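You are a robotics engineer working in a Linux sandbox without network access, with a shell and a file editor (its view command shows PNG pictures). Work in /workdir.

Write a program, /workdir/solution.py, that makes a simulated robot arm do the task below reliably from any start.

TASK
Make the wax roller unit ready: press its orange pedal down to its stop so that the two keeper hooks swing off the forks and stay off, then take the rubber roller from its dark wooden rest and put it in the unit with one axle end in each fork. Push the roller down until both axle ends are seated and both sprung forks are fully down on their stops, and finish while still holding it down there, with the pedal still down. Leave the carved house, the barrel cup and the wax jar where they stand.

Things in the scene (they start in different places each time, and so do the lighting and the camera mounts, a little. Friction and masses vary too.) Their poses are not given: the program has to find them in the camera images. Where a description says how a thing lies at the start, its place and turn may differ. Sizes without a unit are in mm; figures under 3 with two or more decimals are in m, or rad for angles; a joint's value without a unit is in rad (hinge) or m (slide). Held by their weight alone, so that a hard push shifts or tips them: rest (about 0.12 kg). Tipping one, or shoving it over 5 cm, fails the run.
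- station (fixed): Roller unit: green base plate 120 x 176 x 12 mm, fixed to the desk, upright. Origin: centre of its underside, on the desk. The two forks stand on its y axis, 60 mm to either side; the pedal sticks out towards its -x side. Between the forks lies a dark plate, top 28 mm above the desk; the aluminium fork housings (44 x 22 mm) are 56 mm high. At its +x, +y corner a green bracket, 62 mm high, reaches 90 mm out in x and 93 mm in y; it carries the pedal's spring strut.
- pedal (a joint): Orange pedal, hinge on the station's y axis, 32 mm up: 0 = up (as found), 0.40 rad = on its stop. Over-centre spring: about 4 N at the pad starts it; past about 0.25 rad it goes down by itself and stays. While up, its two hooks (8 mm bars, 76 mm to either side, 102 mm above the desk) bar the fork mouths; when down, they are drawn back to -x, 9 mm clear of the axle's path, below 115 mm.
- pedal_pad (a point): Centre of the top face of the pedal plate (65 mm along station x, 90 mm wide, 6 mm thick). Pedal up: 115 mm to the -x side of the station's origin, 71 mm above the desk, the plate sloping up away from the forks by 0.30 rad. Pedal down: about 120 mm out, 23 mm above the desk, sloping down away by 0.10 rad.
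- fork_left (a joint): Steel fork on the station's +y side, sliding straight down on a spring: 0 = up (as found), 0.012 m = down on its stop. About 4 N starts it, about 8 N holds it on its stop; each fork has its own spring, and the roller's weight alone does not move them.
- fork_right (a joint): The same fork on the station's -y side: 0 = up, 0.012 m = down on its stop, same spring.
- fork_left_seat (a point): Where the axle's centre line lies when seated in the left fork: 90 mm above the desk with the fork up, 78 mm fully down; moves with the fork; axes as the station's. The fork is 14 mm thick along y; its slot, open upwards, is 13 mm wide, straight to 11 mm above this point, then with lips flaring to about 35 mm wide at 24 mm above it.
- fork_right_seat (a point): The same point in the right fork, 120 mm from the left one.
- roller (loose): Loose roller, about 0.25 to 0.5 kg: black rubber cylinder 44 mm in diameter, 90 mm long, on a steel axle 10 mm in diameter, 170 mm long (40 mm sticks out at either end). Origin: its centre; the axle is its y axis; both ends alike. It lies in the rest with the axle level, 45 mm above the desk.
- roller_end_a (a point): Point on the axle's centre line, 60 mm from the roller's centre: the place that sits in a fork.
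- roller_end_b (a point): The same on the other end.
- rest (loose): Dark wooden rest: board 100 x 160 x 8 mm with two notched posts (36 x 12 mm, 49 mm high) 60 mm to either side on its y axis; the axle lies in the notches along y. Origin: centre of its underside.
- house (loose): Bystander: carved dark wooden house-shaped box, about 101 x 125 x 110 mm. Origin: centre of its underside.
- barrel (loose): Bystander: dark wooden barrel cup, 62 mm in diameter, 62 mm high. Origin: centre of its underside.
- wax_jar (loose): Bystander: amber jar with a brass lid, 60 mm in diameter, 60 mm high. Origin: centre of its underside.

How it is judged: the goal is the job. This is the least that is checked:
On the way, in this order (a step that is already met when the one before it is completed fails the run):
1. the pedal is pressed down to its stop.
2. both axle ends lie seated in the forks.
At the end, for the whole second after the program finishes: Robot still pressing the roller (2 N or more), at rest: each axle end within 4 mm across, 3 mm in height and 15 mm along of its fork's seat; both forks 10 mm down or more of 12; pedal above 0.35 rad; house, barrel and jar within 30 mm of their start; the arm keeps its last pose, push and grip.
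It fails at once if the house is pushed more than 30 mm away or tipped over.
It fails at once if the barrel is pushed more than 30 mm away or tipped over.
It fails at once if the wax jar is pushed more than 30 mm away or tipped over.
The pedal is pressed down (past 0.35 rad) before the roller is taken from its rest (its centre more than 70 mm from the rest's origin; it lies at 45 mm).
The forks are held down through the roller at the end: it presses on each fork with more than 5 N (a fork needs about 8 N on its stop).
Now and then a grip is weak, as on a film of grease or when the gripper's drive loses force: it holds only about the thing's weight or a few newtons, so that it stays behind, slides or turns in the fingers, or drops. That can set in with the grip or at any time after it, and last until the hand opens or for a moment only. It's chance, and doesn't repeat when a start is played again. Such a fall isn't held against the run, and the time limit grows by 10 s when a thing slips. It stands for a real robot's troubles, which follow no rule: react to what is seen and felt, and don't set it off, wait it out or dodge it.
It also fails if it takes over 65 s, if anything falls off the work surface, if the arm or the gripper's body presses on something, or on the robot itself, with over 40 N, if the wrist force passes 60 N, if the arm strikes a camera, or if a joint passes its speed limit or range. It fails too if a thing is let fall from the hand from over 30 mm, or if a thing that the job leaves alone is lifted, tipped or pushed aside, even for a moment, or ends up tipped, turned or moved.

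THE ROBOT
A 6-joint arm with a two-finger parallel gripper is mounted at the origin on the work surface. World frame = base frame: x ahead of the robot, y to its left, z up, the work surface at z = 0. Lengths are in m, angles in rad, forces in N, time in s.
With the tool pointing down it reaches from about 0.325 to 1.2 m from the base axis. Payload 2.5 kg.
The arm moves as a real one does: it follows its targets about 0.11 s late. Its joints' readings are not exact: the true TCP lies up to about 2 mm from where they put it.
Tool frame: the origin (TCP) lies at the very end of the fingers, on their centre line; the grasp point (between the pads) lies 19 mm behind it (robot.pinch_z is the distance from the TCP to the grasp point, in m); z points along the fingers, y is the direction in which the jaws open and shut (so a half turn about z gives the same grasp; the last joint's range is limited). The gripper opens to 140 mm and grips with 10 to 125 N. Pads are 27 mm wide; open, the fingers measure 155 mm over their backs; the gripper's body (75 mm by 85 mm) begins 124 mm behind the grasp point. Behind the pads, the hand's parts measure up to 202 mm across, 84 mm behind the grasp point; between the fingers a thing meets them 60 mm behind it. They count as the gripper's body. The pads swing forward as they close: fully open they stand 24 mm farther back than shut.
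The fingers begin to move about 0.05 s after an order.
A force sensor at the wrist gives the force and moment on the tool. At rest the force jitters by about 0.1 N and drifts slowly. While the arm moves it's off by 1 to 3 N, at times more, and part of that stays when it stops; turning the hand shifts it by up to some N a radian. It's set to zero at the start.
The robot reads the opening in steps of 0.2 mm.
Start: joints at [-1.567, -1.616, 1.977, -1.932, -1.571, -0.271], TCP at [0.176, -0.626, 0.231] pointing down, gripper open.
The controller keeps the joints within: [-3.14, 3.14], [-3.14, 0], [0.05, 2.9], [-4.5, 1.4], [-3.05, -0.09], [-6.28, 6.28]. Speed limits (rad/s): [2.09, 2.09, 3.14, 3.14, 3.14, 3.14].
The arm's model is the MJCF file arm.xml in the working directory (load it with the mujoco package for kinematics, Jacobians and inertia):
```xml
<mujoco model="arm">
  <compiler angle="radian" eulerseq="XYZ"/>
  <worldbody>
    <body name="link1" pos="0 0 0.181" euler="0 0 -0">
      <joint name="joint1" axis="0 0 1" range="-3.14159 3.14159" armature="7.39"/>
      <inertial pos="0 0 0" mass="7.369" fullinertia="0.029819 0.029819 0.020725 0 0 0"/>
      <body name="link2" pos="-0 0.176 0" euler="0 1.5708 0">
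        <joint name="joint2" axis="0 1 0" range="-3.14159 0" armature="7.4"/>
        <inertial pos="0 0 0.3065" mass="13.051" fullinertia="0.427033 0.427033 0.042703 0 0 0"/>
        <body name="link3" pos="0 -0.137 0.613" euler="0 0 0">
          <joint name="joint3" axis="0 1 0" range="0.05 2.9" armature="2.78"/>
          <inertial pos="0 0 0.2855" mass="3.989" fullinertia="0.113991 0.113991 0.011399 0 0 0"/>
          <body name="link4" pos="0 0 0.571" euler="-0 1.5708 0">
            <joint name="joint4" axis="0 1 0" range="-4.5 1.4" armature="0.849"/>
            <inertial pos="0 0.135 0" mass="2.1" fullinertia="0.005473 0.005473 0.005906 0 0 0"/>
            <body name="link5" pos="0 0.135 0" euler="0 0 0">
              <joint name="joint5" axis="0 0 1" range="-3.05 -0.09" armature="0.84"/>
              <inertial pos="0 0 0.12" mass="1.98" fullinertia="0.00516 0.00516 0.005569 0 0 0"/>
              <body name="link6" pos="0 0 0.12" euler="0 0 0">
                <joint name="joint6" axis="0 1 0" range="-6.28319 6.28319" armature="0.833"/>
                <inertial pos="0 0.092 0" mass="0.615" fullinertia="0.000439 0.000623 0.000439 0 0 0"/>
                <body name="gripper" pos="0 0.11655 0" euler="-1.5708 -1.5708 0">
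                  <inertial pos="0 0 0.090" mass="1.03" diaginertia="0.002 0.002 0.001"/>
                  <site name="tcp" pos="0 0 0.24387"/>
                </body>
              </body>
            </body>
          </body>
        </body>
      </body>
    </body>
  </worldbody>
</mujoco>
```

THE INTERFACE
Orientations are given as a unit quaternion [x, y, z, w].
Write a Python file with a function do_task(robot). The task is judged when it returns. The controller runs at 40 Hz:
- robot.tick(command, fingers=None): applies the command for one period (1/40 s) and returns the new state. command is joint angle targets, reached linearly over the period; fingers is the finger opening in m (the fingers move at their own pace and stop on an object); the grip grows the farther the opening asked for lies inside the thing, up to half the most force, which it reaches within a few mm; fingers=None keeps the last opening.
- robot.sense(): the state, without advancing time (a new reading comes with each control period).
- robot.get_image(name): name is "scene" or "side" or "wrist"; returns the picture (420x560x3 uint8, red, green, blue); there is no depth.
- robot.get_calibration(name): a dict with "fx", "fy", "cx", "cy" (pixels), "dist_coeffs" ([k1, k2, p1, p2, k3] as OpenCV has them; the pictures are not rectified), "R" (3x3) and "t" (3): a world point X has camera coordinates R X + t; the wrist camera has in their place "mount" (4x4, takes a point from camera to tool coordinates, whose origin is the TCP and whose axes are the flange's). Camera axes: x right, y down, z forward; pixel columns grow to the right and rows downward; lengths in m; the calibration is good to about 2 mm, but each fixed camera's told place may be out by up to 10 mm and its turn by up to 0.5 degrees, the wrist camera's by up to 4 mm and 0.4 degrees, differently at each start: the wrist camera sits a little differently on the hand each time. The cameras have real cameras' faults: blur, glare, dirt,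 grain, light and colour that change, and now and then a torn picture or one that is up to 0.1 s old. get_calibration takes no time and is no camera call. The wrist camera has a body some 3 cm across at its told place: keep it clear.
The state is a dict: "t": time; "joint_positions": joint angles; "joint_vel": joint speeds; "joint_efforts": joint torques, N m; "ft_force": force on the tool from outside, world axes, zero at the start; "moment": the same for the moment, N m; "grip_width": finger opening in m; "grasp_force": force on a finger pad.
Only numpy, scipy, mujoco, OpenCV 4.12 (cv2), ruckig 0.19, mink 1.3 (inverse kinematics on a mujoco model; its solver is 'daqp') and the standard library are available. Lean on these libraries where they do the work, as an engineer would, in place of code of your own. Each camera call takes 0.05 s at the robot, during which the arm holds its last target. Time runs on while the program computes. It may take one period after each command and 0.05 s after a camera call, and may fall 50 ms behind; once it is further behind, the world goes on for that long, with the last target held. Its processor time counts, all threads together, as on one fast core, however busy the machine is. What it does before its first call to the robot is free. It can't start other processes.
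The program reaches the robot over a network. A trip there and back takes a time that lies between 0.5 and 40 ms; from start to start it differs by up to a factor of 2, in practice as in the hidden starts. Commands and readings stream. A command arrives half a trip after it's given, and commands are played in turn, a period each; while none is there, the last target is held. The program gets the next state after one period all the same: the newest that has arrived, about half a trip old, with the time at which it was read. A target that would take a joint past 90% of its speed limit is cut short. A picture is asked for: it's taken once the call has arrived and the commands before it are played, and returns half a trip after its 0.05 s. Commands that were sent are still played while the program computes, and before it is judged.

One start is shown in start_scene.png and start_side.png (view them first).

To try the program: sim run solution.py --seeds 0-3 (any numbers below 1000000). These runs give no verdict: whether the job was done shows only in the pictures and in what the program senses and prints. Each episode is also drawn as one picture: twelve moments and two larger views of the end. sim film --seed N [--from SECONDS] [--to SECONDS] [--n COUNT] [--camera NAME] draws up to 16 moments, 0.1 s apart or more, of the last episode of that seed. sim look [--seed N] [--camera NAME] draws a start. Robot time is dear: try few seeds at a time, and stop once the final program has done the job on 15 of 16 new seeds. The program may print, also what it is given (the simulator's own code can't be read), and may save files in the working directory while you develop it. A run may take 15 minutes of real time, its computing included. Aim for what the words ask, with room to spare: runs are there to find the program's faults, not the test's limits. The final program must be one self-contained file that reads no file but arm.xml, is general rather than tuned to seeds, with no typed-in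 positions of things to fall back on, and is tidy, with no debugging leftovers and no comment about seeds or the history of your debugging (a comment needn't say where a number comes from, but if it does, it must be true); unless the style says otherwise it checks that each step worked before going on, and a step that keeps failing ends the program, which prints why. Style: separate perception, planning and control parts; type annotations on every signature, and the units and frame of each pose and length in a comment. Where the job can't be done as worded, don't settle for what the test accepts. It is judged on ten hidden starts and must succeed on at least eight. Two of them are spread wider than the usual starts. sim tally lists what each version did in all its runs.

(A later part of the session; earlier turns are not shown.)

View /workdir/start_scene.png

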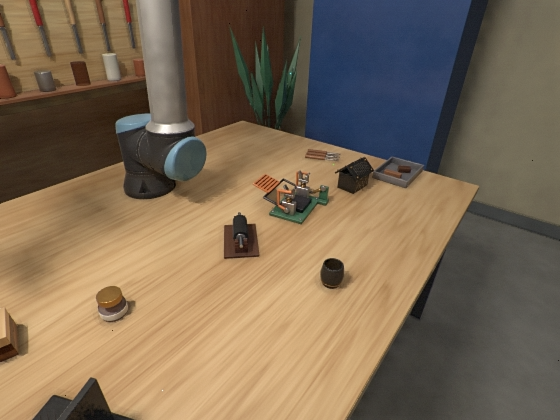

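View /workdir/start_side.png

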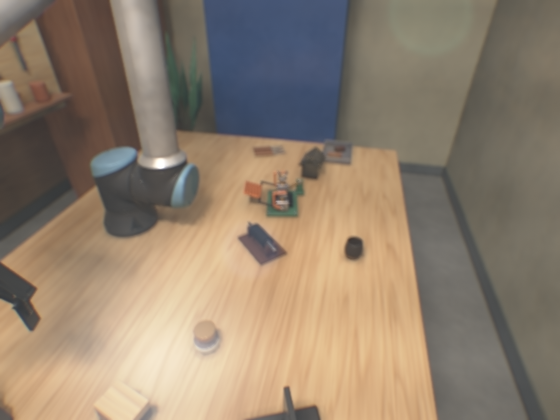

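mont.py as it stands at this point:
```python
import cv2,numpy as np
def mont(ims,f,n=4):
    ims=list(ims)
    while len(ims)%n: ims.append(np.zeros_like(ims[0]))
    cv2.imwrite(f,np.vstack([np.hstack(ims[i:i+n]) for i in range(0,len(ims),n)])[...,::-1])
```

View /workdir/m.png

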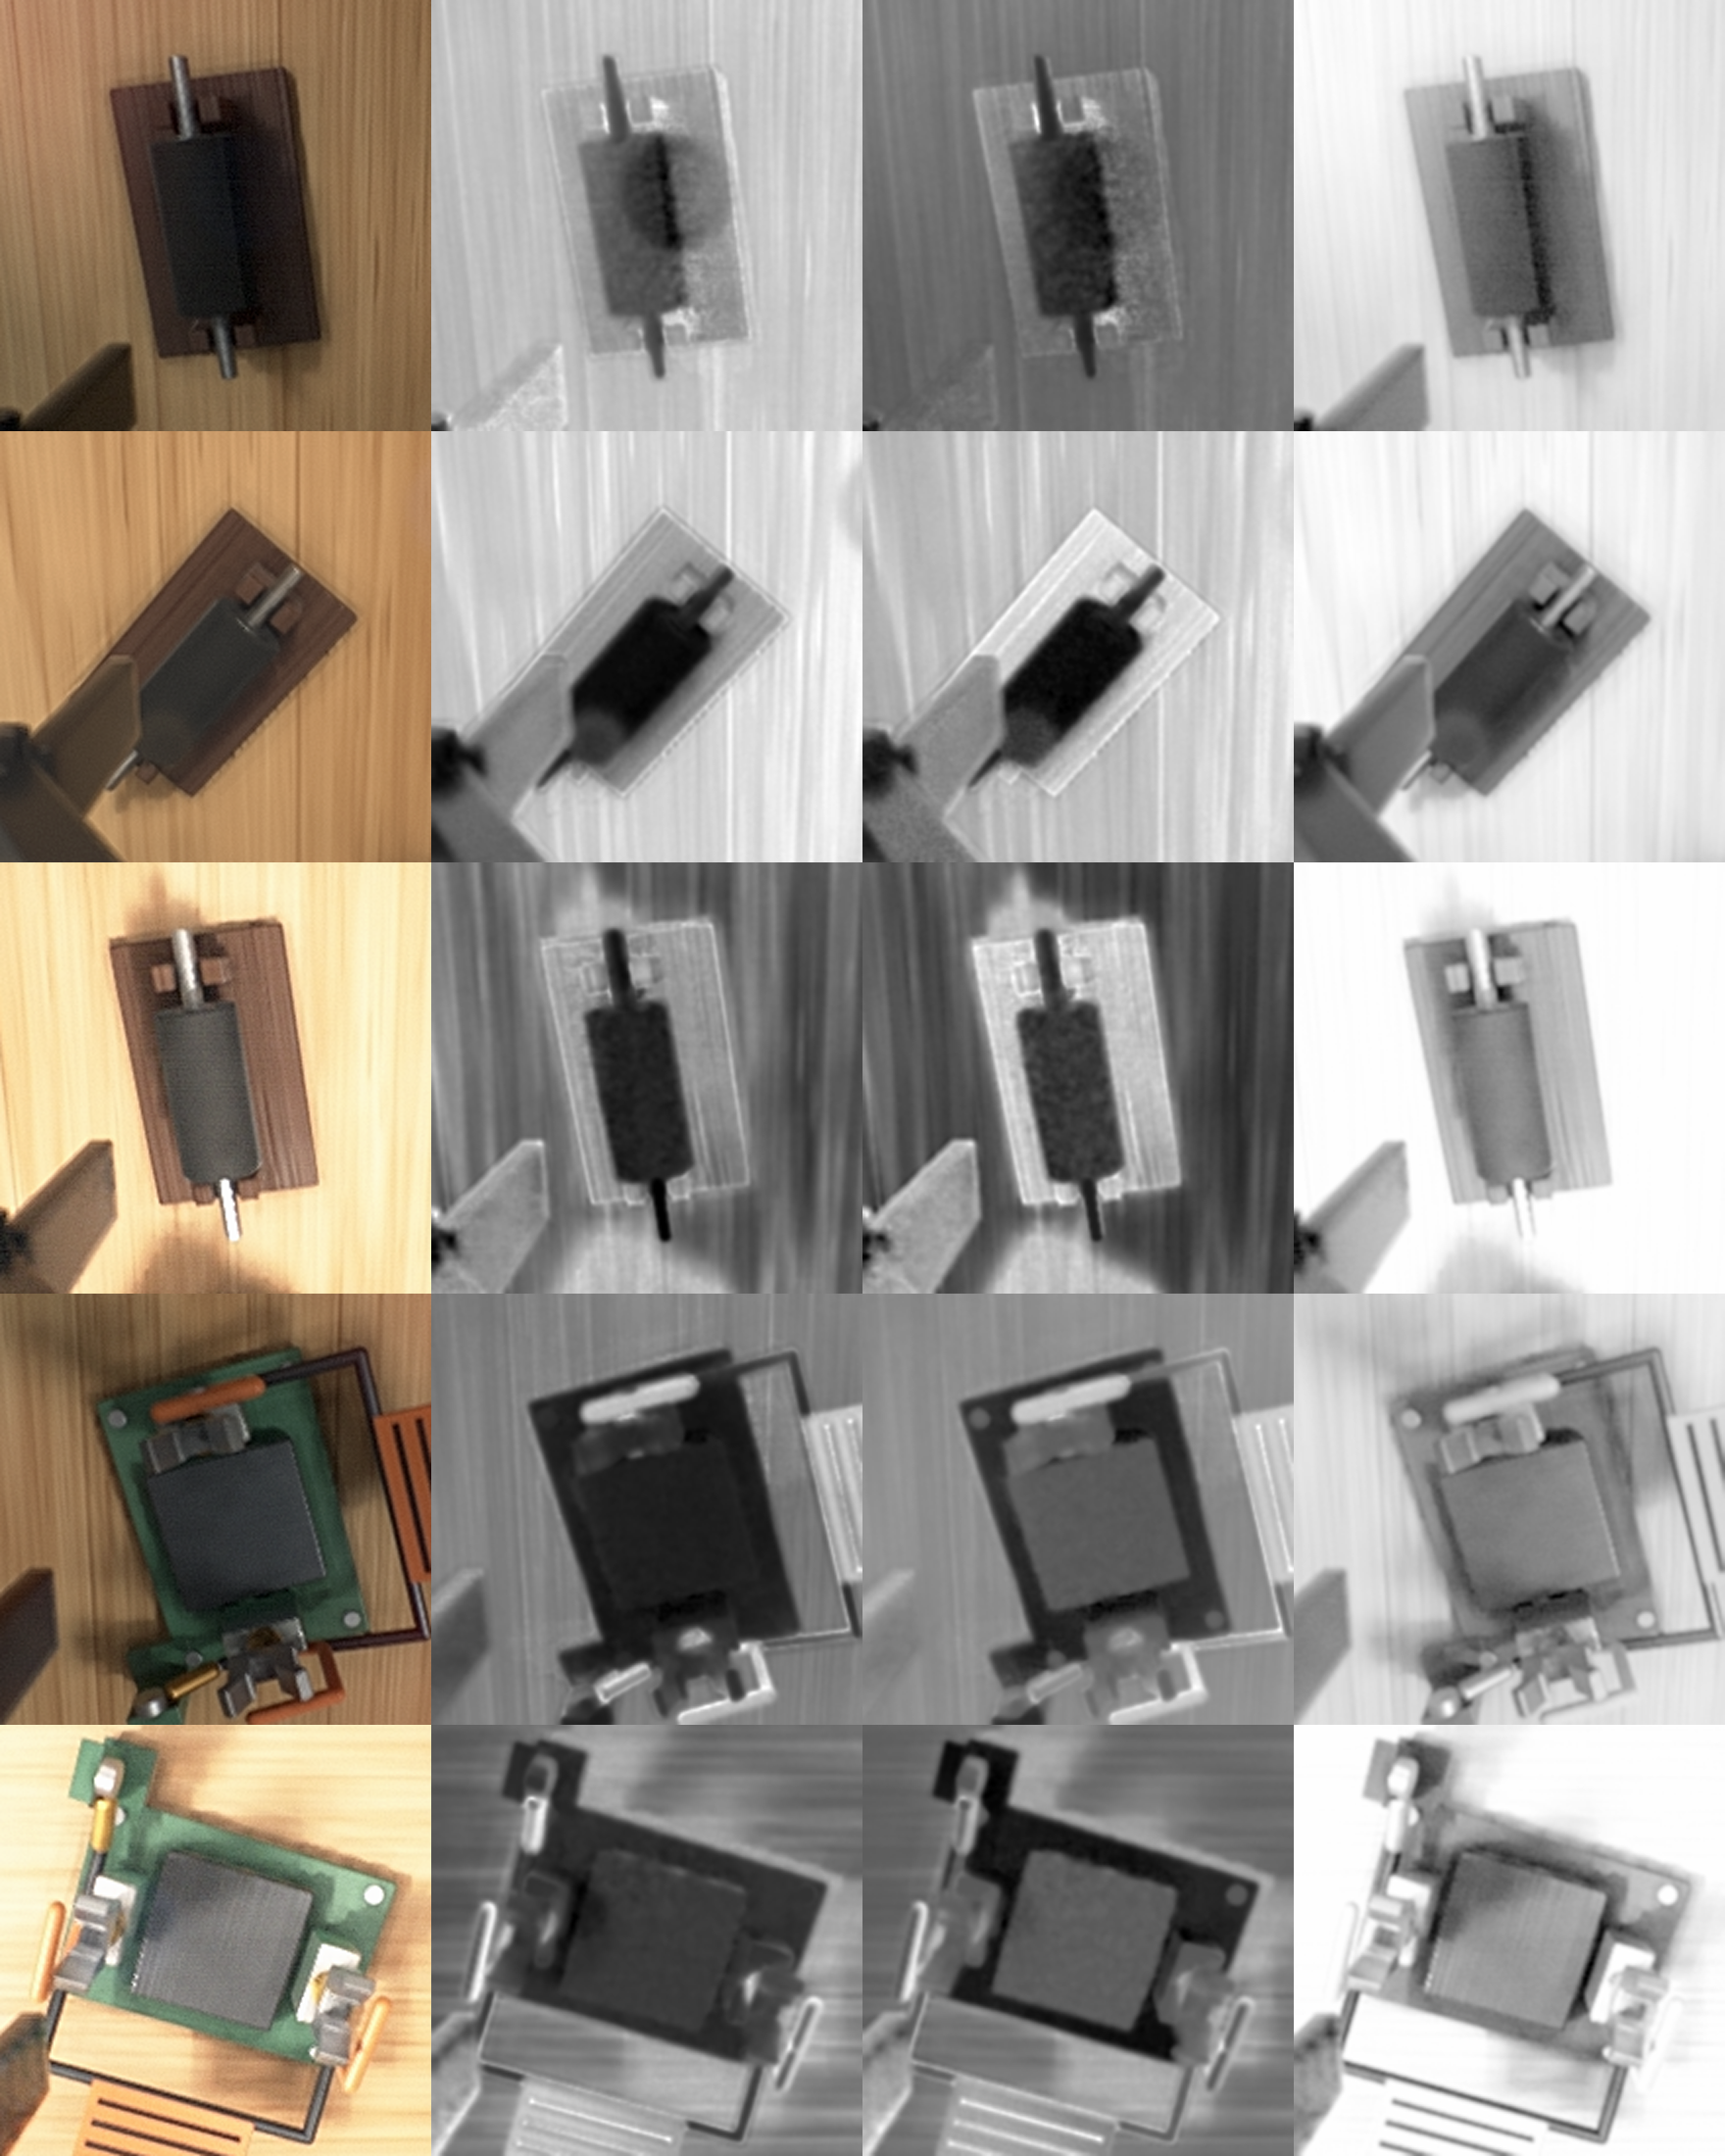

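```bash
cd /workdir; cat > head.py <<'E'
"""Make the wax roller unit ready: press the pedal, fit the roller and hold it down.

Units are m, rad, N and s; pictures are indexed in pixels.  Frames:
  world    the robot's base frame, z up, the desk at z = 0
  tool     origin at the TCP, z along the fingers, y the way the jaws move
  camera   the wrist camera, x right, y down, z forward
  station  origin under the base plate, forks on y, pedal towards -x
  roller   origin at its centre, the axle along x
A Pose is (x, y, z, yaw, pitch): a place, then a turn about z and one about the new y.
A Matrix is a 4x4 transform.  The hand's Pose has the fingers down at pitch 0.
"""
from __future__ import annotations

from collections.abc import Callable, Sequence
from dataclasses import dataclass
from typing import Any

import cv2
import mink
import mujoco
import numpy as np
import ruckig
from scipy.optimize import least_squares
from scipy.spatial.transform import Rotation

Array = np.ndarray
Pose = np.ndarray
Matrix = np.ndarray

# ======================================================================================
# Geometry
# ======================================================================================

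# Station, in the station frame (m, rad).
BASE_HALF, BASE_TOP = (0.060, 0.088), 0.012
PLATE_HALF, PLATE_TOP = (0.040, 0.040), 0.028
HINGE = np.array([0.0, 0.0, 0.032])
PAD_UP = np.array([-0.115, 0.0, 0.071])  # centre of the pad's top face, pedal up
PAD_HALF, PAD_SLOPE = (0.0325, 0.045), 0.30
PEDAL_TRAVEL = 0.40
FORK_Y = 0.060
SEAT_UP, SEAT_DOWN = 0.090, 0.078  # height of a seated axle
FORK_TOP = 0.114

# Roller, in the roller frame (m).
BODY_RADIUS, BODY_HALF = 0.022, 0.045
AXLE_RADIUS, AXLE_HALF = 0.005, 0.085
REST_HEIGHT = 0.045  # of the axle above the desk when it lies in the rest

FINGERS_DOWN = np.diag([1.0, -1.0, -1.0, 1.0])  # tool frame -> frame of the hand's Pose


def matrix(pose: Pose) -> Matrix:
    """The transform from a Pose's own frame to the frame it is given in."""
    result = np.eye(4)
    result[:3, :3] = Rotation.from_euler("ZY", pose[3:5]).as_matrix()
    result[:3, 3] = pose[:3]
    return result


def pose_of(transform: Matrix) -> Pose:
    """The Pose with a transform's origin and x axis; a roll about that axis is dropped."""
    axis = transform[:3, 0]
    return np.array([*transform[:3, 3], np.arctan2(axis[1], axis[0]), -np.arcsin(np.clip(axis[2], -1, 1))])


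def apply(transform: Matrix, points: Array) -> Array:
    """Points (..., 3; m) taken through a transform."""
    return points @ transform[:3, :3].T + transform[:3, 3]


def unit(vectors: Array) -> Array:
    """Vectors (..., 3) scaled to length one."""
    return vectors / np.linalg.norm(vectors, axis=-1, keepdims=True)


def pedal_motion(angle: float) -> Matrix:
    """Where the pedal's parts go (station frame) as it turns down by angle (rad)."""
    return matrix(np.array([*HINGE, 0.0, -angle])) @ matrix(np.array([*-HINGE, 0.0, 0.0]))


E
cat > perc.py <<'E'
# ======================================================================================
# Perception: outlines of known shapes, matched to the wrist camera's pictures
# ======================================================================================

# Each kind of edge is seen in its own mix of log(red, green, blue).  Colour ratios
# ignore shadows: the roller is greyer than any wood and the base plate is greener.
GREEN_EDGE, ORANGE_EDGE, RUBBER_EDGE, STEEL_EDGE = range(4)
COLOUR_MIX = np.array([[1.0, -1.0, 0.0], [-1.0, 0.6, 0.4], [1.0, -0.45, -0.35], [1.0, -0.5, -0.5]], np.float32)

# The part of the wrist picture that the open hand hides (pixels).
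OPEN_HAND = np.array([(0, 280), (85, 260), (120, 258), (165, 226), (192, 226), (192, 290), (175, 305),
                      (215, 345), (255, 372), (372, 372), (400, 340), (425, 325), (390, 285), (390, 226),
                      (420, 226), (470, 275), (560, 280), (560, 420), (0, 420)], np.int32)


@dataclass
class Outline:
    """Sample points on a shape's visible edges, in the shape's own frame."""

    points: Array  # (n, 3), m
    normals: Array  # (n, 3), across both edge and line of sight, the way the colour mix rises
    kinds: Array  # (n,), rows of COLOUR_MIX


Shape = Callable[[Array], Outline]  # from the eye's place (m, shape's frame) to what it sees


def edge(points: Array, along: Array, rising: Array, kind: int, eye: Array) -> Outline:
    """One edge: points (m) and directions along and roughly across it, seen from eye (m); one frame."""
    normals = unit(np.cross(along, points - eye))
    normals *= np.sign(np.sum(normals * rising, axis=1, keepdims=True))
    return Outline(points, normals, np.full(len(points), kind))


def join(parts: Sequence[Outline]) -> Outline:
    """Several outlines in the same frame as one."""
    return Outline(np.vstack([p.points for p in parts]), np.vstack([p.normals for p in parts]),
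                   np.concatenate([p.kinds for p in parts]))


def slab_outline(half: tuple[float, float], bottom: float, top: float, kind: int, sign: float,
                 eye: Array) -> Outline:
    """Silhouette of a slab centred on z (sizes and eye in m, slab's frame); sign 1: the mix rises outwards."""
    parts = []
    for axis in (0, 1):
        along = np.eye(3)[1 - axis]
        steps = np.arange(0.004 - half[1 - axis], half[1 - axis] - 0.003, 0.006)
        for outward in (np.eye(3)[axis], -np.eye(3)[axis]):
            height = bottom if eye @ outward > half[axis] else top
            points = half[axis] * outward + np.outer(steps, along) + (0.0, 0.0, height)
            parts.append(edge(points, along, sign * outward, kind, eye))
    return join(parts)


def pedal_shape(angle: float) -> Shape:
    """The pedal plate, turned down by angle (rad), in the station frame."""
    plate = pedal_motion(angle) @ matrix(np.array([*PAD_UP, 0.0, PAD_SLOPE]))

    def outline(eye: Array) -> Outline:
        """The plate's silhouette from eye (m, station frame)."""
        own = slab_outline(PAD_HALF, -0.006, 0.0, ORANGE_EDGE, 1.0, apply(np.linalg.inv(plate), eye))
        return Outline(apply(plate, own.points), own.normals @ plate[:3, :3].T, own.kinds)

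    return outline


def station_shape(eye: Array) -> Outline:
    """Base plate, dark plate and raised pedal from eye (m, station frame)."""
    return join([slab_outline(BASE_HALF, 0.0, BASE_TOP, GREEN_EDGE, 1.0, eye),
                 slab_outline(PLATE_HALF, BASE_TOP, PLATE_TOP, GREEN_EDGE, -1.0, eye),
                 pedal_shape(0.0)(eye)])


def roller_shape(eye: Array) -> Outline:
    """The roller's silhouette from eye (m, roller frame)."""
    axis = np.array([1.0, 0.0, 0.0])
    distance = np.hypot(eye[1], eye[2])
    facing = np.array([0.0, eye[1], eye[2]]) / distance
    side = np.cross(axis, facing)
    stub = np.linspace(BODY_HALF + 0.008, AXLE_HALF - 0.003, 7)
    parts = []
    for radius, half, steps, arc, kind in (
            (BODY_RADIUS, BODY_HALF, np.linspace(-0.040, 0.040, 15), (-0.9, -0.75, -0.6, 0.6, 0.75, 0.9), RUBBER_EDGE),
            (AXLE_RADIUS, AXLE_HALF, np.concatenate([-stub, stub]), (-0.3, 0.0, 0.3), STEEL_EDGE)):
        lean = radius / distance
        sine, cosine = np.sin(arc)[:, None], np.cos(arc)[:, None]
        for sign in (1.0, -1.0):
            grazing = lean * facing + sign * np.sqrt(1.0 - lean ** 2) * side
            parts.append(edge(radius * grazing + np.outer(steps, axis), axis, grazing, kind, eye))
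            rim = -facing if sign * eye[0] > half else facing
            points = sign * half * axis + radius * (cosine * rim + sine * side)
            parts.append(edge(points, cosine * side - sine * rim, sign * axis, kind, eye))
    return join(parts)


@dataclass
class View:
    """One wrist picture, prepared for matching."""

    layers: Array  # (kinds, rows, columns): the colour mixes, NaN where the hand is in the way
    tool: Matrix  # tool -> world when it was taken


def make_view(pictures: Sequence[Array], tool: Matrix, hand_open: bool) -> View:
    """Merge pictures taken from one place (tool -> world); their median drops grain and tears."""
    merged = np.median(np.stack(pictures), axis=0).astype(np.float32)
    mixes = np.log(cv2.GaussianBlur(merged, (0, 0), 0.8) + 10.0) @ COLOUR_MIX.T
    if hand_open:
        mixes[cv2.fillPoly(np.zeros(merged.shape[:2], np.uint8), [OPEN_HAND], 1) > 0] = np.nan
    return View(np.ascontiguousarray(mixes.transpose(2, 0, 1)), tool)


@dataclass
class Match:
    """A shape fitted to pictures."""

    pose: Pose  # in the world frame, unless it was fitted in another
    support: float  # share of the outline in view that lies on an edge of the right colours
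    mount: Matrix  # camera -> tool, as the fit has it


class Vision:
    """Finds shapes in wrist views: a coarse search over the desk, then a fit to the edges."""

    CELL = 0.004  # m, of the search grid
    SEARCH_X = np.arange(0.15, 1.10, CELL)  # m, world
    SEARCH_Y = np.arange(-0.65, 0.65, CELL)  # m, world
    FAINT_SLOPE = 0.04  # colour mix per cell at which an edge starts to count in the search
    MIN_STEP = 0.035  # colour mix across two pixels that makes an edge in the fit
    EDGE_NOISE = 0.0007  # m, of an edge's place
    MOUNT_SPREAD = np.array([0.002] * 3 + [0.003] * 3)  # m and rad, camera frame

    def __init__(self, calibration: dict[str, Any]) -> None:
        self.focal = np.array([calibration["fx"], calibration["fy"]])  # pixels
        self.centre = np.array([calibration["cx"], calibration["cy"]])  # pixels
        self.distortion = np.asarray(calibration["dist_coeffs"], float)
        self.mount: Matrix = np.asarray(calibration["mount"], float)  # camera -> tool

    def pixels(self, points: Array) -> Array:
        """Pixels (..., 2) of points (..., 3; m, camera frame); much faster than cv2.projectPoints."""
        k1, k2, p1, p2, k3 = self.distortion
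        x, y = points[..., 0] / points[..., 2], points[..., 1] / points[..., 2]
        r2 = np.minimum(x * x + y * y, 1.3)  # the lens model holds only inside the picture
        radial = 1.0 + r2 * (k1 + r2 * (k2 + r2 * k3))
        bent = np.stack([x * radial + 2 * p1 * x * y + p2 * (r2 + 2 * x * x),
                         y * radial + 2 * p2 * x * y + p1 * (r2 + 2 * y * y)], axis=-1)
        return (bent * self.focal + self.centre).astype(np.float32)

    @staticmethod
    def sample(layer: Array, pixels: Array) -> Array:
        """A layer's values at pixels (rows, columns, 2); NaN where nothing is seen."""
        return cv2.remap(layer, pixels, None, cv2.INTER_LINEAR, borderValue=np.nan)

    def edge_map(self, views: Sequence[View], height: float, kind: int) -> Array:
        """Edge directions (2, x, y; world), up to length one, on the level plane at height (m)."""
        x, y = np.meshgrid(self.SEARCH_X, self.SEARCH_Y, indexing="ij")
        plane = np.stack([x, y, np.full_like(x, height)], axis=-1)
        total, count = np.zeros((2, *x.shape), np.float32), np.zeros(x.shape, np.float32)
        for view in views:
            flat = self.sample(view.layers[kind], self.pixels(apply(np.linalg.inv(view.tool @ self.mount), plane)))
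            slope = np.stack([cv2.Sobel(flat, -1, 0, 1), cv2.Sobel(flat, -1, 1, 0)]) / 8.0
            strength = np.sqrt(slope[0] ** 2 + slope[1] ** 2 + self.FAINT_SLOPE ** 2)
            total += np.nan_to_num(slope / strength)
            count += np.isfinite(strength)
        return total / np.maximum(count, 1.0)

    def search(self, views: Sequence[View], shape: Shape, height: float, turn: float, count: int) -> list[Pose]:
        """The count likeliest level Poses (world) of a shape at height (m), over yaws up to turn (rad)."""
        outline = shape(np.array([0.0, 0.0, 0.6]))
        keys = [(round(float(z + height), 2), int(k)) for z, k in zip(outline.points[:, 2], outline.kinds)]
        margin = int(np.linalg.norm(outline.points[:, :2], axis=1).max() / self.CELL) + 2
        maps = {key: np.pad(self.edge_map(views, *key), ((0, 0), (margin, margin), (margin, margin)))
                for key in set(keys)}
        rows, columns = len(self.SEARCH_X), len(self.SEARCH_Y)
        best, best_yaw = np.full((rows, columns), -np.inf, np.float32), np.zeros((rows, columns))
        for yaw in np.arange(0.0, turn, np.radians(5.0)):
            spin = Rotation.from_euler("z", yaw)
            shifts = np.rint(spin.apply(outline.points)[:, :2] / self.CELL).astype(int) + margin
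            score = np.zeros((rows, columns), np.float32)
            for key, (i, j), normal in zip(keys, shifts, spin.apply(outline.normals)):
                for axis in (0, 1):
                    cv2.scaleAdd(maps[key][axis, i:i + rows, j:j + columns], normal[axis], score, score)
            best_yaw[score > best] = yaw
            best = np.maximum(best, score)
        poses = []
        for _ in range(count):
            i, j = np.unravel_index(np.argmax(best), best.shape)
            poses.append(np.array([self.SEARCH_X[i], self.SEARCH_Y[j], height, best_yaw[i, j], 0.0]))
            best[max(i - 8, 0):i + 9, max(j - 8, 0):j + 9] = -np.inf
        return poses

    def trace(self, view: View, shape: Shape, to_camera: Matrix, reach: float) -> tuple[Outline, Array, Array]:
        """Look for each outline point's edge within reach (m) of where shape -> camera puts it.

        Gives the points in view (shape's frame), their normals in the camera frame and
        how far along these the edge lies (m; NaN where there is none).
        """
        outline = shape(np.linalg.inv(to_camera)[:3, 3])
        points, normals = apply(to_camera, outline.points), outline.normals @ to_camera[:3, :3].T
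        pitch = 0.5 * np.median(points[:, 2]) / self.focal[0]  # m per half pixel
        span = int(np.ceil(reach / pitch)) + 2
        offsets = np.arange(-span, span + 1) * pitch
        pixels = self.pixels(points[:, None] + offsets[:, None] * normals[:, None])
        profiles = np.empty(pixels.shape[:2], np.float32)
        for kind in np.unique(outline.kinds):
            profiles[outline.kinds == kind] = self.sample(view.layers[kind], pixels[outline.kinds == kind])
        seen = np.isfinite(profiles).all(axis=1)
        steps = profiles[seen, 4:] - profiles[seen, :-4]
        peak = 1 + np.argmax(steps[:, 1:-1], axis=1)
        before, top, after = (steps[np.arange(len(peak)), peak + k] for k in (-1, 0, 1))
        found = (top > self.MIN_STEP) & (top >= before) & (top >= after)
        shift = offsets[peak + 2] + pitch * 0.5 * (after - before) / np.maximum(2 * top - before - after, 1e-6)
        visible = Outline(outline.points[seen], outline.normals[seen], outline.kinds[seen])
        return visible, normals[seen], np.where(found, shift, np.nan)

    def fit(self, views: Sequence[View], shape: Shape, guess: Pose, spread: Sequence[float],
            reaches: Sequence[float] = (0.010, 0.006, 0.004, 0.003), calibrate: bool = False) -> Match:
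        """Fit a shape to the views, from a guess (world) that is good to spread (m, rad; 0: fixed).

        The edges are traced anew within each of reaches (m).  With calibrate, the camera's
        mount is fitted too.  Blur moves each kind of edge a little, which is allowed for.
        """
        scale = np.concatenate([spread, self.MOUNT_SPREAD * calibrate, np.full(len(COLOUR_MIX), 0.0003)])
        free = np.flatnonzero(scale)

        def unpack(unknowns: Array) -> tuple[Pose, Matrix, Array]:
            """Pose (world), mount (camera -> tool) and edge biases (m) for unknowns scaled to their spread."""
            change = np.zeros(len(scale))
            change[free] = unknowns * scale[free]
            nudge = np.eye(4)
            nudge[:3, 3], nudge[:3, :3] = change[5:8], Rotation.from_rotvec(change[8:11]).as_matrix()
            return guess + change[:5], self.mount @ nudge, change[11:]

        def to_cameras(pose: Pose, mount: Matrix) -> list[Matrix]:
            """Shape -> camera for each view, given its Pose (world) and the mount (camera -> tool)."""
            placed = matrix(pose)
            return [np.linalg.inv(view.tool @ mount) @ placed for view in views]

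        def misses(unknowns: Array, traces: Sequence[tuple[Outline, Array, Array]]) -> Array:
            """Distances (m) of the outline's points from the traced edges' planes (camera frame)."""
            pose, mount, bias = unpack(unknowns)
            return np.concatenate([
                np.sum(apply(to_camera, outline.points) * normals, axis=1) + bias[outline.kinds] - shifts
                for to_camera, (outline, normals, shifts) in zip(to_cameras(pose, mount), traces)])

        def residuals(unknowns: Array, traces: Sequence[tuple[Outline, Array, Array]]) -> Array:
            """Misses under a Cauchy loss, then the priors."""
            scaled = np.nan_to_num(misses(unknowns, traces)) / self.EDGE_NOISE
            return np.concatenate([np.sign(scaled) * np.sqrt(np.log1p(scaled ** 2)), unknowns])

        unknowns, traces = np.zeros(len(free)), []
        for reach in reaches:
            pose, mount, _ = unpack(unknowns)
            traces = [self.trace(view, shape, to_camera, reach)
                      for view, to_camera in zip(views, to_cameras(pose, mount))]
            unknowns = least_squares(residuals, unknowns, args=(traces,), ftol=1e-3, max_nfev=12).x
        pose, mount, _ = unpack(unknowns)
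        close = np.abs(misses(unknowns, traces)) < 0.0015
        return Match(pose, float(close.sum() / max(len(close), len(shape(np.array([0.0, 0.0, 0.6])).kinds))), mount)


E
cat > t1.py <<'E'
exec(open('head.py').read()+open('perc.py').read())
import pickle,time
from mont import mont
np.set_printoptions(precision=4,suppress=True,linewidth=150)
def draw(im,vis,tool,shape,pose,mount=None,s=2):
    tc=np.linalg.inv(tool@(vis.mount if mount is None else mount))@matrix(pose)
    o=shape(np.linalg.inv(tc)[:3,3]); 
    for u,v in vis.pixels(apply(tc,o.points)): cv2.circle(im,(int((u+.5)*s),int((v+.5)*s)),1,(0,255,255),-1)
if __name__=='__main__':
  out=[]
  for i in range(3):
    d=pickle.load(open(f'data/p1_{i}.pkl','rb')); vis=Vision(d['cal']['wrist'])
    V=[make_view([v[0]],v[1],True) for v in d['views']]
    t=time.process_time(); S=vis.search(V[:2],station_shape,0,2*np.pi,3); print('t',time.process_time()-t)
    for s in S: m=vis.fit(V[:2],station_shape,s,[.01,.01,0,.1,0]); print(s,m.pose,m.support)
    t=time.process_time(); R=vis.search(V[:2],roller_shape,.045,np.pi,3); print('t',time.process_time()-t)
    for s in R: m=vis.fit(V[:2],roller_shape,s,[.01,.01,.005,.1,.05]); print(s,m.pose,m.support)
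    t=time.process_time();ms=vis.fit(V,station_shape,S[0],[.01,.01,0,.1,0],calibrate=True); print('all',ms.pose,ms.support,(ms.mount-vis.mount)[:3,3],time.process_time()-t)
    vis.mount=ms.mount
    mr=vis.fit(V,roller_shape,R[0],[.01,.01,.01,.1,.1]); print('roller',mr.pose,mr.support)
    for v in V:
        a=vis.fit([v],station_shape,ms.pose,[.01,.01,0,.1,0]);b=vis.fit([v],roller_shape,mr.pose,[.01,.01,0,.1,0]); print((a.pose-ms.pose)*1000,round(a.support,2),(b.pose-mr.pose)*1000,round(b.support,2))
    for j in [(2,8),(4,10),(5,8)][i]:
        im=cv2.resize(d['views'][j][0],None,fx=2,fy=2,interpolation=cv2.INTER_CUBIC)
        draw(im,vis,V[j].tool,station_shape,ms.pose);draw(im,vis,V[j].tool,roller_shape,mr.pose); out.append(im[:680,100:1000])
  mont(out,'m.png',2)
E
python t1.py
```

View /workdir/m.png

```text
t 0.3515767289999998
[0.598  0.27   0.     0.2618 0.    ] [0.5982 0.2711 0.     0.2622 0.    ] 0.5625
[0.606  0.234  0.     0.1745 0.    ] [0.6066 0.2386 0.     0.2566 0.    ] 0.28116710875331563
[0.582  0.318  0.     0.3491 0.    ] [0.5885 0.3119 0.     0.2359 0.    ] 0.35906040268456374
t 0.0854776479999999
[ 0.502  -0.018   0.045   1.6581  0.    ] [ 0.5006 -0.0168  0.0445  1.6796 -0.0474] 0.7302631578947368
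[0.57   0.322  0.045  0.2618 0.    ] [0.5692 0.3264 0.0423 0.3225 0.0445] 0.30303030303030304
[0.562  0.27   0.045  1.6581 0.    ] [0.5628 0.2754 0.0393 1.7194 0.0929] 0.25396825396825395
all [0.5994 0.2664 0.     0.2648 0.    ] 0.6374113475177305 [0.0017 0.0034 0.0042] 0.29268561000000015
roller [ 0.5039 -0.0199  0.0426  1.6977  0.0126] 0.6734006734006734
[-0.1838  0.5544  0.      1.9001  0.    ] 0.43 [ -0.3033  -0.4206   0.     -13.9198   0.    ] 0.74
[-0.3479  0.1313  0.     -1.0495  0.    ] 0.6 [-2.1203 -0.2819  0.     -6.4443  0.    ] 0.78
[ 0.0925  0.1787  0.     -0.0311  0.    ] 0.63 [ 0.2152 -7.0747  0.     10.6737  0.    ] 0.41
[-0.1646  0.3009  0.     -1.4016  0.    ] 0.45 [-0.0495  0.287   0.      1.4865  0.    ] 0.8
[0. 0. 0. 0. 0.] 0.0 [  0.1179  -1.2189   0.     -28.5981   0.    ] 0.37
[0. 0. 0. 0. 0.] 0.0 [  2.8451   0.5673   0.     -32.8991   0.    ] 0.3
[0. 0. 0. 0. 0.] 0.0 [ 0.4977  0.0608  0.     -4.8987  0.    ] 0.88
[-0.1065 -0.3417  0.     -1.7076  0.    ] 0.68 [ -0.6575  -2.5348   0.     -10.078    0.    ] 0.38
[-0.3559  0.2297  0.     -1.2856  0.    ] 0.67 [-0.5001  0.7878  0.      8.9337  0.    ] 0.08
[-1.2091  1.8792  0.     10.3717  0.    ] 0.31 [ 0.2123  0.2673  0.     -3.2893  0.    ] 0.82
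[0. 0. 0. 0. 0.] 0.0 [  1.3482   0.9804   0.     -19.1247   0.    ] 0.64
t 0.3579130290000001
[ 0.658  -0.154   0.      6.0214  0.    ] [ 0.6565 -0.1541  0.      6.0264  0.    ] 0.5841836734693877
[ 0.642  -0.206   0.      6.0214  0.    ] [ 0.6429 -0.2035  0.      6.0223  0.    ] 0.21298701298701297
[ 0.662  -0.118   0.      6.1087  0.    ] [ 0.6654 -0.1192  0.      6.0275  0.    ] 0.2627551020408163
t 0.08325853199999989
[0.498  0.098  0.045  0.7854 0.    ] [ 0.4957  0.0992  0.0443  0.8477 -0.0136] 0.6323529411764706
[ 0.674  -0.074   0.045   2.9671  0.    ] [ 0.6749 -0.0746  0.0515  2.9695  0.1036] 0.3881578947368421
[0.602  0.486  0.045  1.8326 0.    ] [0.603  0.4914 0.0424 1.8508 0.0794] 0.4473684210526316
all [ 0.6602 -0.1519  0.      6.0333  0.    ] 0.762525737817433 [ 0.0017 -0.0003 -0.0019] 0.27266508000000034
roller [ 0.4985  0.1004  0.0462  0.8511 -0.0224] 0.6743697478991597
[ 0.2812 -0.3091  0.     -0.7988  0.    ] 0.7 [-0.0202  0.245   0.     -4.1893  0.    ] 0.41
[-0.061  -0.1909  0.      0.7121  0.    ] 0.78 [ 0.6012 -0.3604  0.      9.4801  0.    ] 0.76
[ 0.5104 -2.4714  0.      0.9546  0.    ] 0.09 [-0.0173 -1.1698  0.     18.5809  0.    ] 0.43
[-0.3871  0.2258  0.      1.1566  0.    ] 0.73 [-0.3671  0.9135  0.     -7.7752  0.    ] 0.55
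[ 0.0143 -0.1039  0.     -2.08    0.    ] 0.62 [ 0.4815  0.5496  0.     -0.0045  0.    ] 0.03
[-0.2955  0.0062  0.     -0.4985  0.    ] 0.73 [0. 0. 0. 0. 0.] 0.0
[0.33   0.0689 0.     0.9185 0.    ] 0.72 [ 0.2733  0.3724  0.     -2.4306  0.    ] 0.46
[ 1.0228 -2.5776  0.      0.715   0.    ] 0.1 [-0.7749 -0.1518  0.      7.146   0.    ] 0.54
[0. 0. 0. 0. 0.] 0.0 [-0.3574 -0.7363  0.      7.8278  0.    ] 0.63
[ 0.6472 -0.5371  0.      1.7525  0.    ] 0.38 [-0.376  -1.3073  0.      4.9251  0.    ] 0.41
[-0.049   0.2428  0.      1.4924  0.    ] 0.66 [ 0.0351  0.7899  0.     -5.9074  0.    ] 0.04
t 0.3480083049999996
[ 0.546  -0.198   0.      6.0214  0.    ] [ 0.5448 -0.1985  0.      5.9839  0.    ] 0.7105263157894737
[ 0.558  -0.158   0.      6.0214  0.    ] [ 0.5578 -0.1587  0.      5.9787  0.    ] 0.2967914438502674
[ 0.534  -0.234   0.      5.9341  0.    ] [ 0.5327 -0.2383  0.      5.9745  0.    ] 0.34153005464480873
t 0.08021220699999976
[0.638  0.262  0.045  1.6581 0.    ] [0.6411 0.26   0.052  1.6893 0.0444] 0.8278688524590164
[0.642  0.298  0.045  1.3963 0.    ] [0.6433 0.2988 0.0451 1.4043 0.0504] 0.2018348623853211
[0.65   0.226  0.045  1.9199 0.    ] [0.6507 0.2269 0.0439 1.9327 0.0083] 0.17391304347826086
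all [ 0.5488 -0.2004  0.      5.9931  0.    ] 0.7489975942261428 [ 0.0021 -0.0021  0.0028] 0.27772958400000025
roller [0.6422 0.259  0.0456 1.7008 0.0375] 0.7947494033412887
[-0.1092 -0.3673  0.      0.5969  0.    ] 0.75 [ -0.833    0.2234   0.     -23.381    0.    ] 0.53
[ 0.0272  0.0914  0.     -8.4257  0.    ] 0.69 [ 0.3113 -0.0674  0.     -2.3326  0.    ] 0.82
[-0.0044 -0.0161  0.     34.7183  0.    ] 0.02 [ 0.7001 -0.1412  0.     -0.8293  0.    ] 0.84
[ 0.2334  0.2623  0.     -2.1434  0.    ] 0.59 [ -0.0721  -0.2117   0.     -13.6636   0.    ] 0.51
[-0.0181 -0.1734  0.      0.4206  0.    ] 0.7 [0. 0. 0. 0. 0.] 0.0
[ 0.0759 -0.1464  0.     -0.9729  0.    ] 0.68 [0. 0. 0. 0. 0.] 0.0
[-0.3465 -0.0729  0.     -2.2314  0.    ] 0.49 [0. 0. 0. 0. 0.] 0.0
[0. 0. 0. 0. 0.] 0.0 [ 0.0099 -0.6972  0.      6.1412  0.    ] 0.86
[0. 0. 0. 0. 0.] 0.0 [ 0.086  -0.7453  0.      3.2627  0.    ] 0.83
[-0.0784 -0.8293  0.     -9.84    0.    ] 0.19 [  0.8951   1.8677   0.     -27.4809   0.    ] 0.3
[ 0.0768 -0.2031  0.      3.0974  0.    ] 0.72 [0. 0. 0. 0. 0.] 0.0
```

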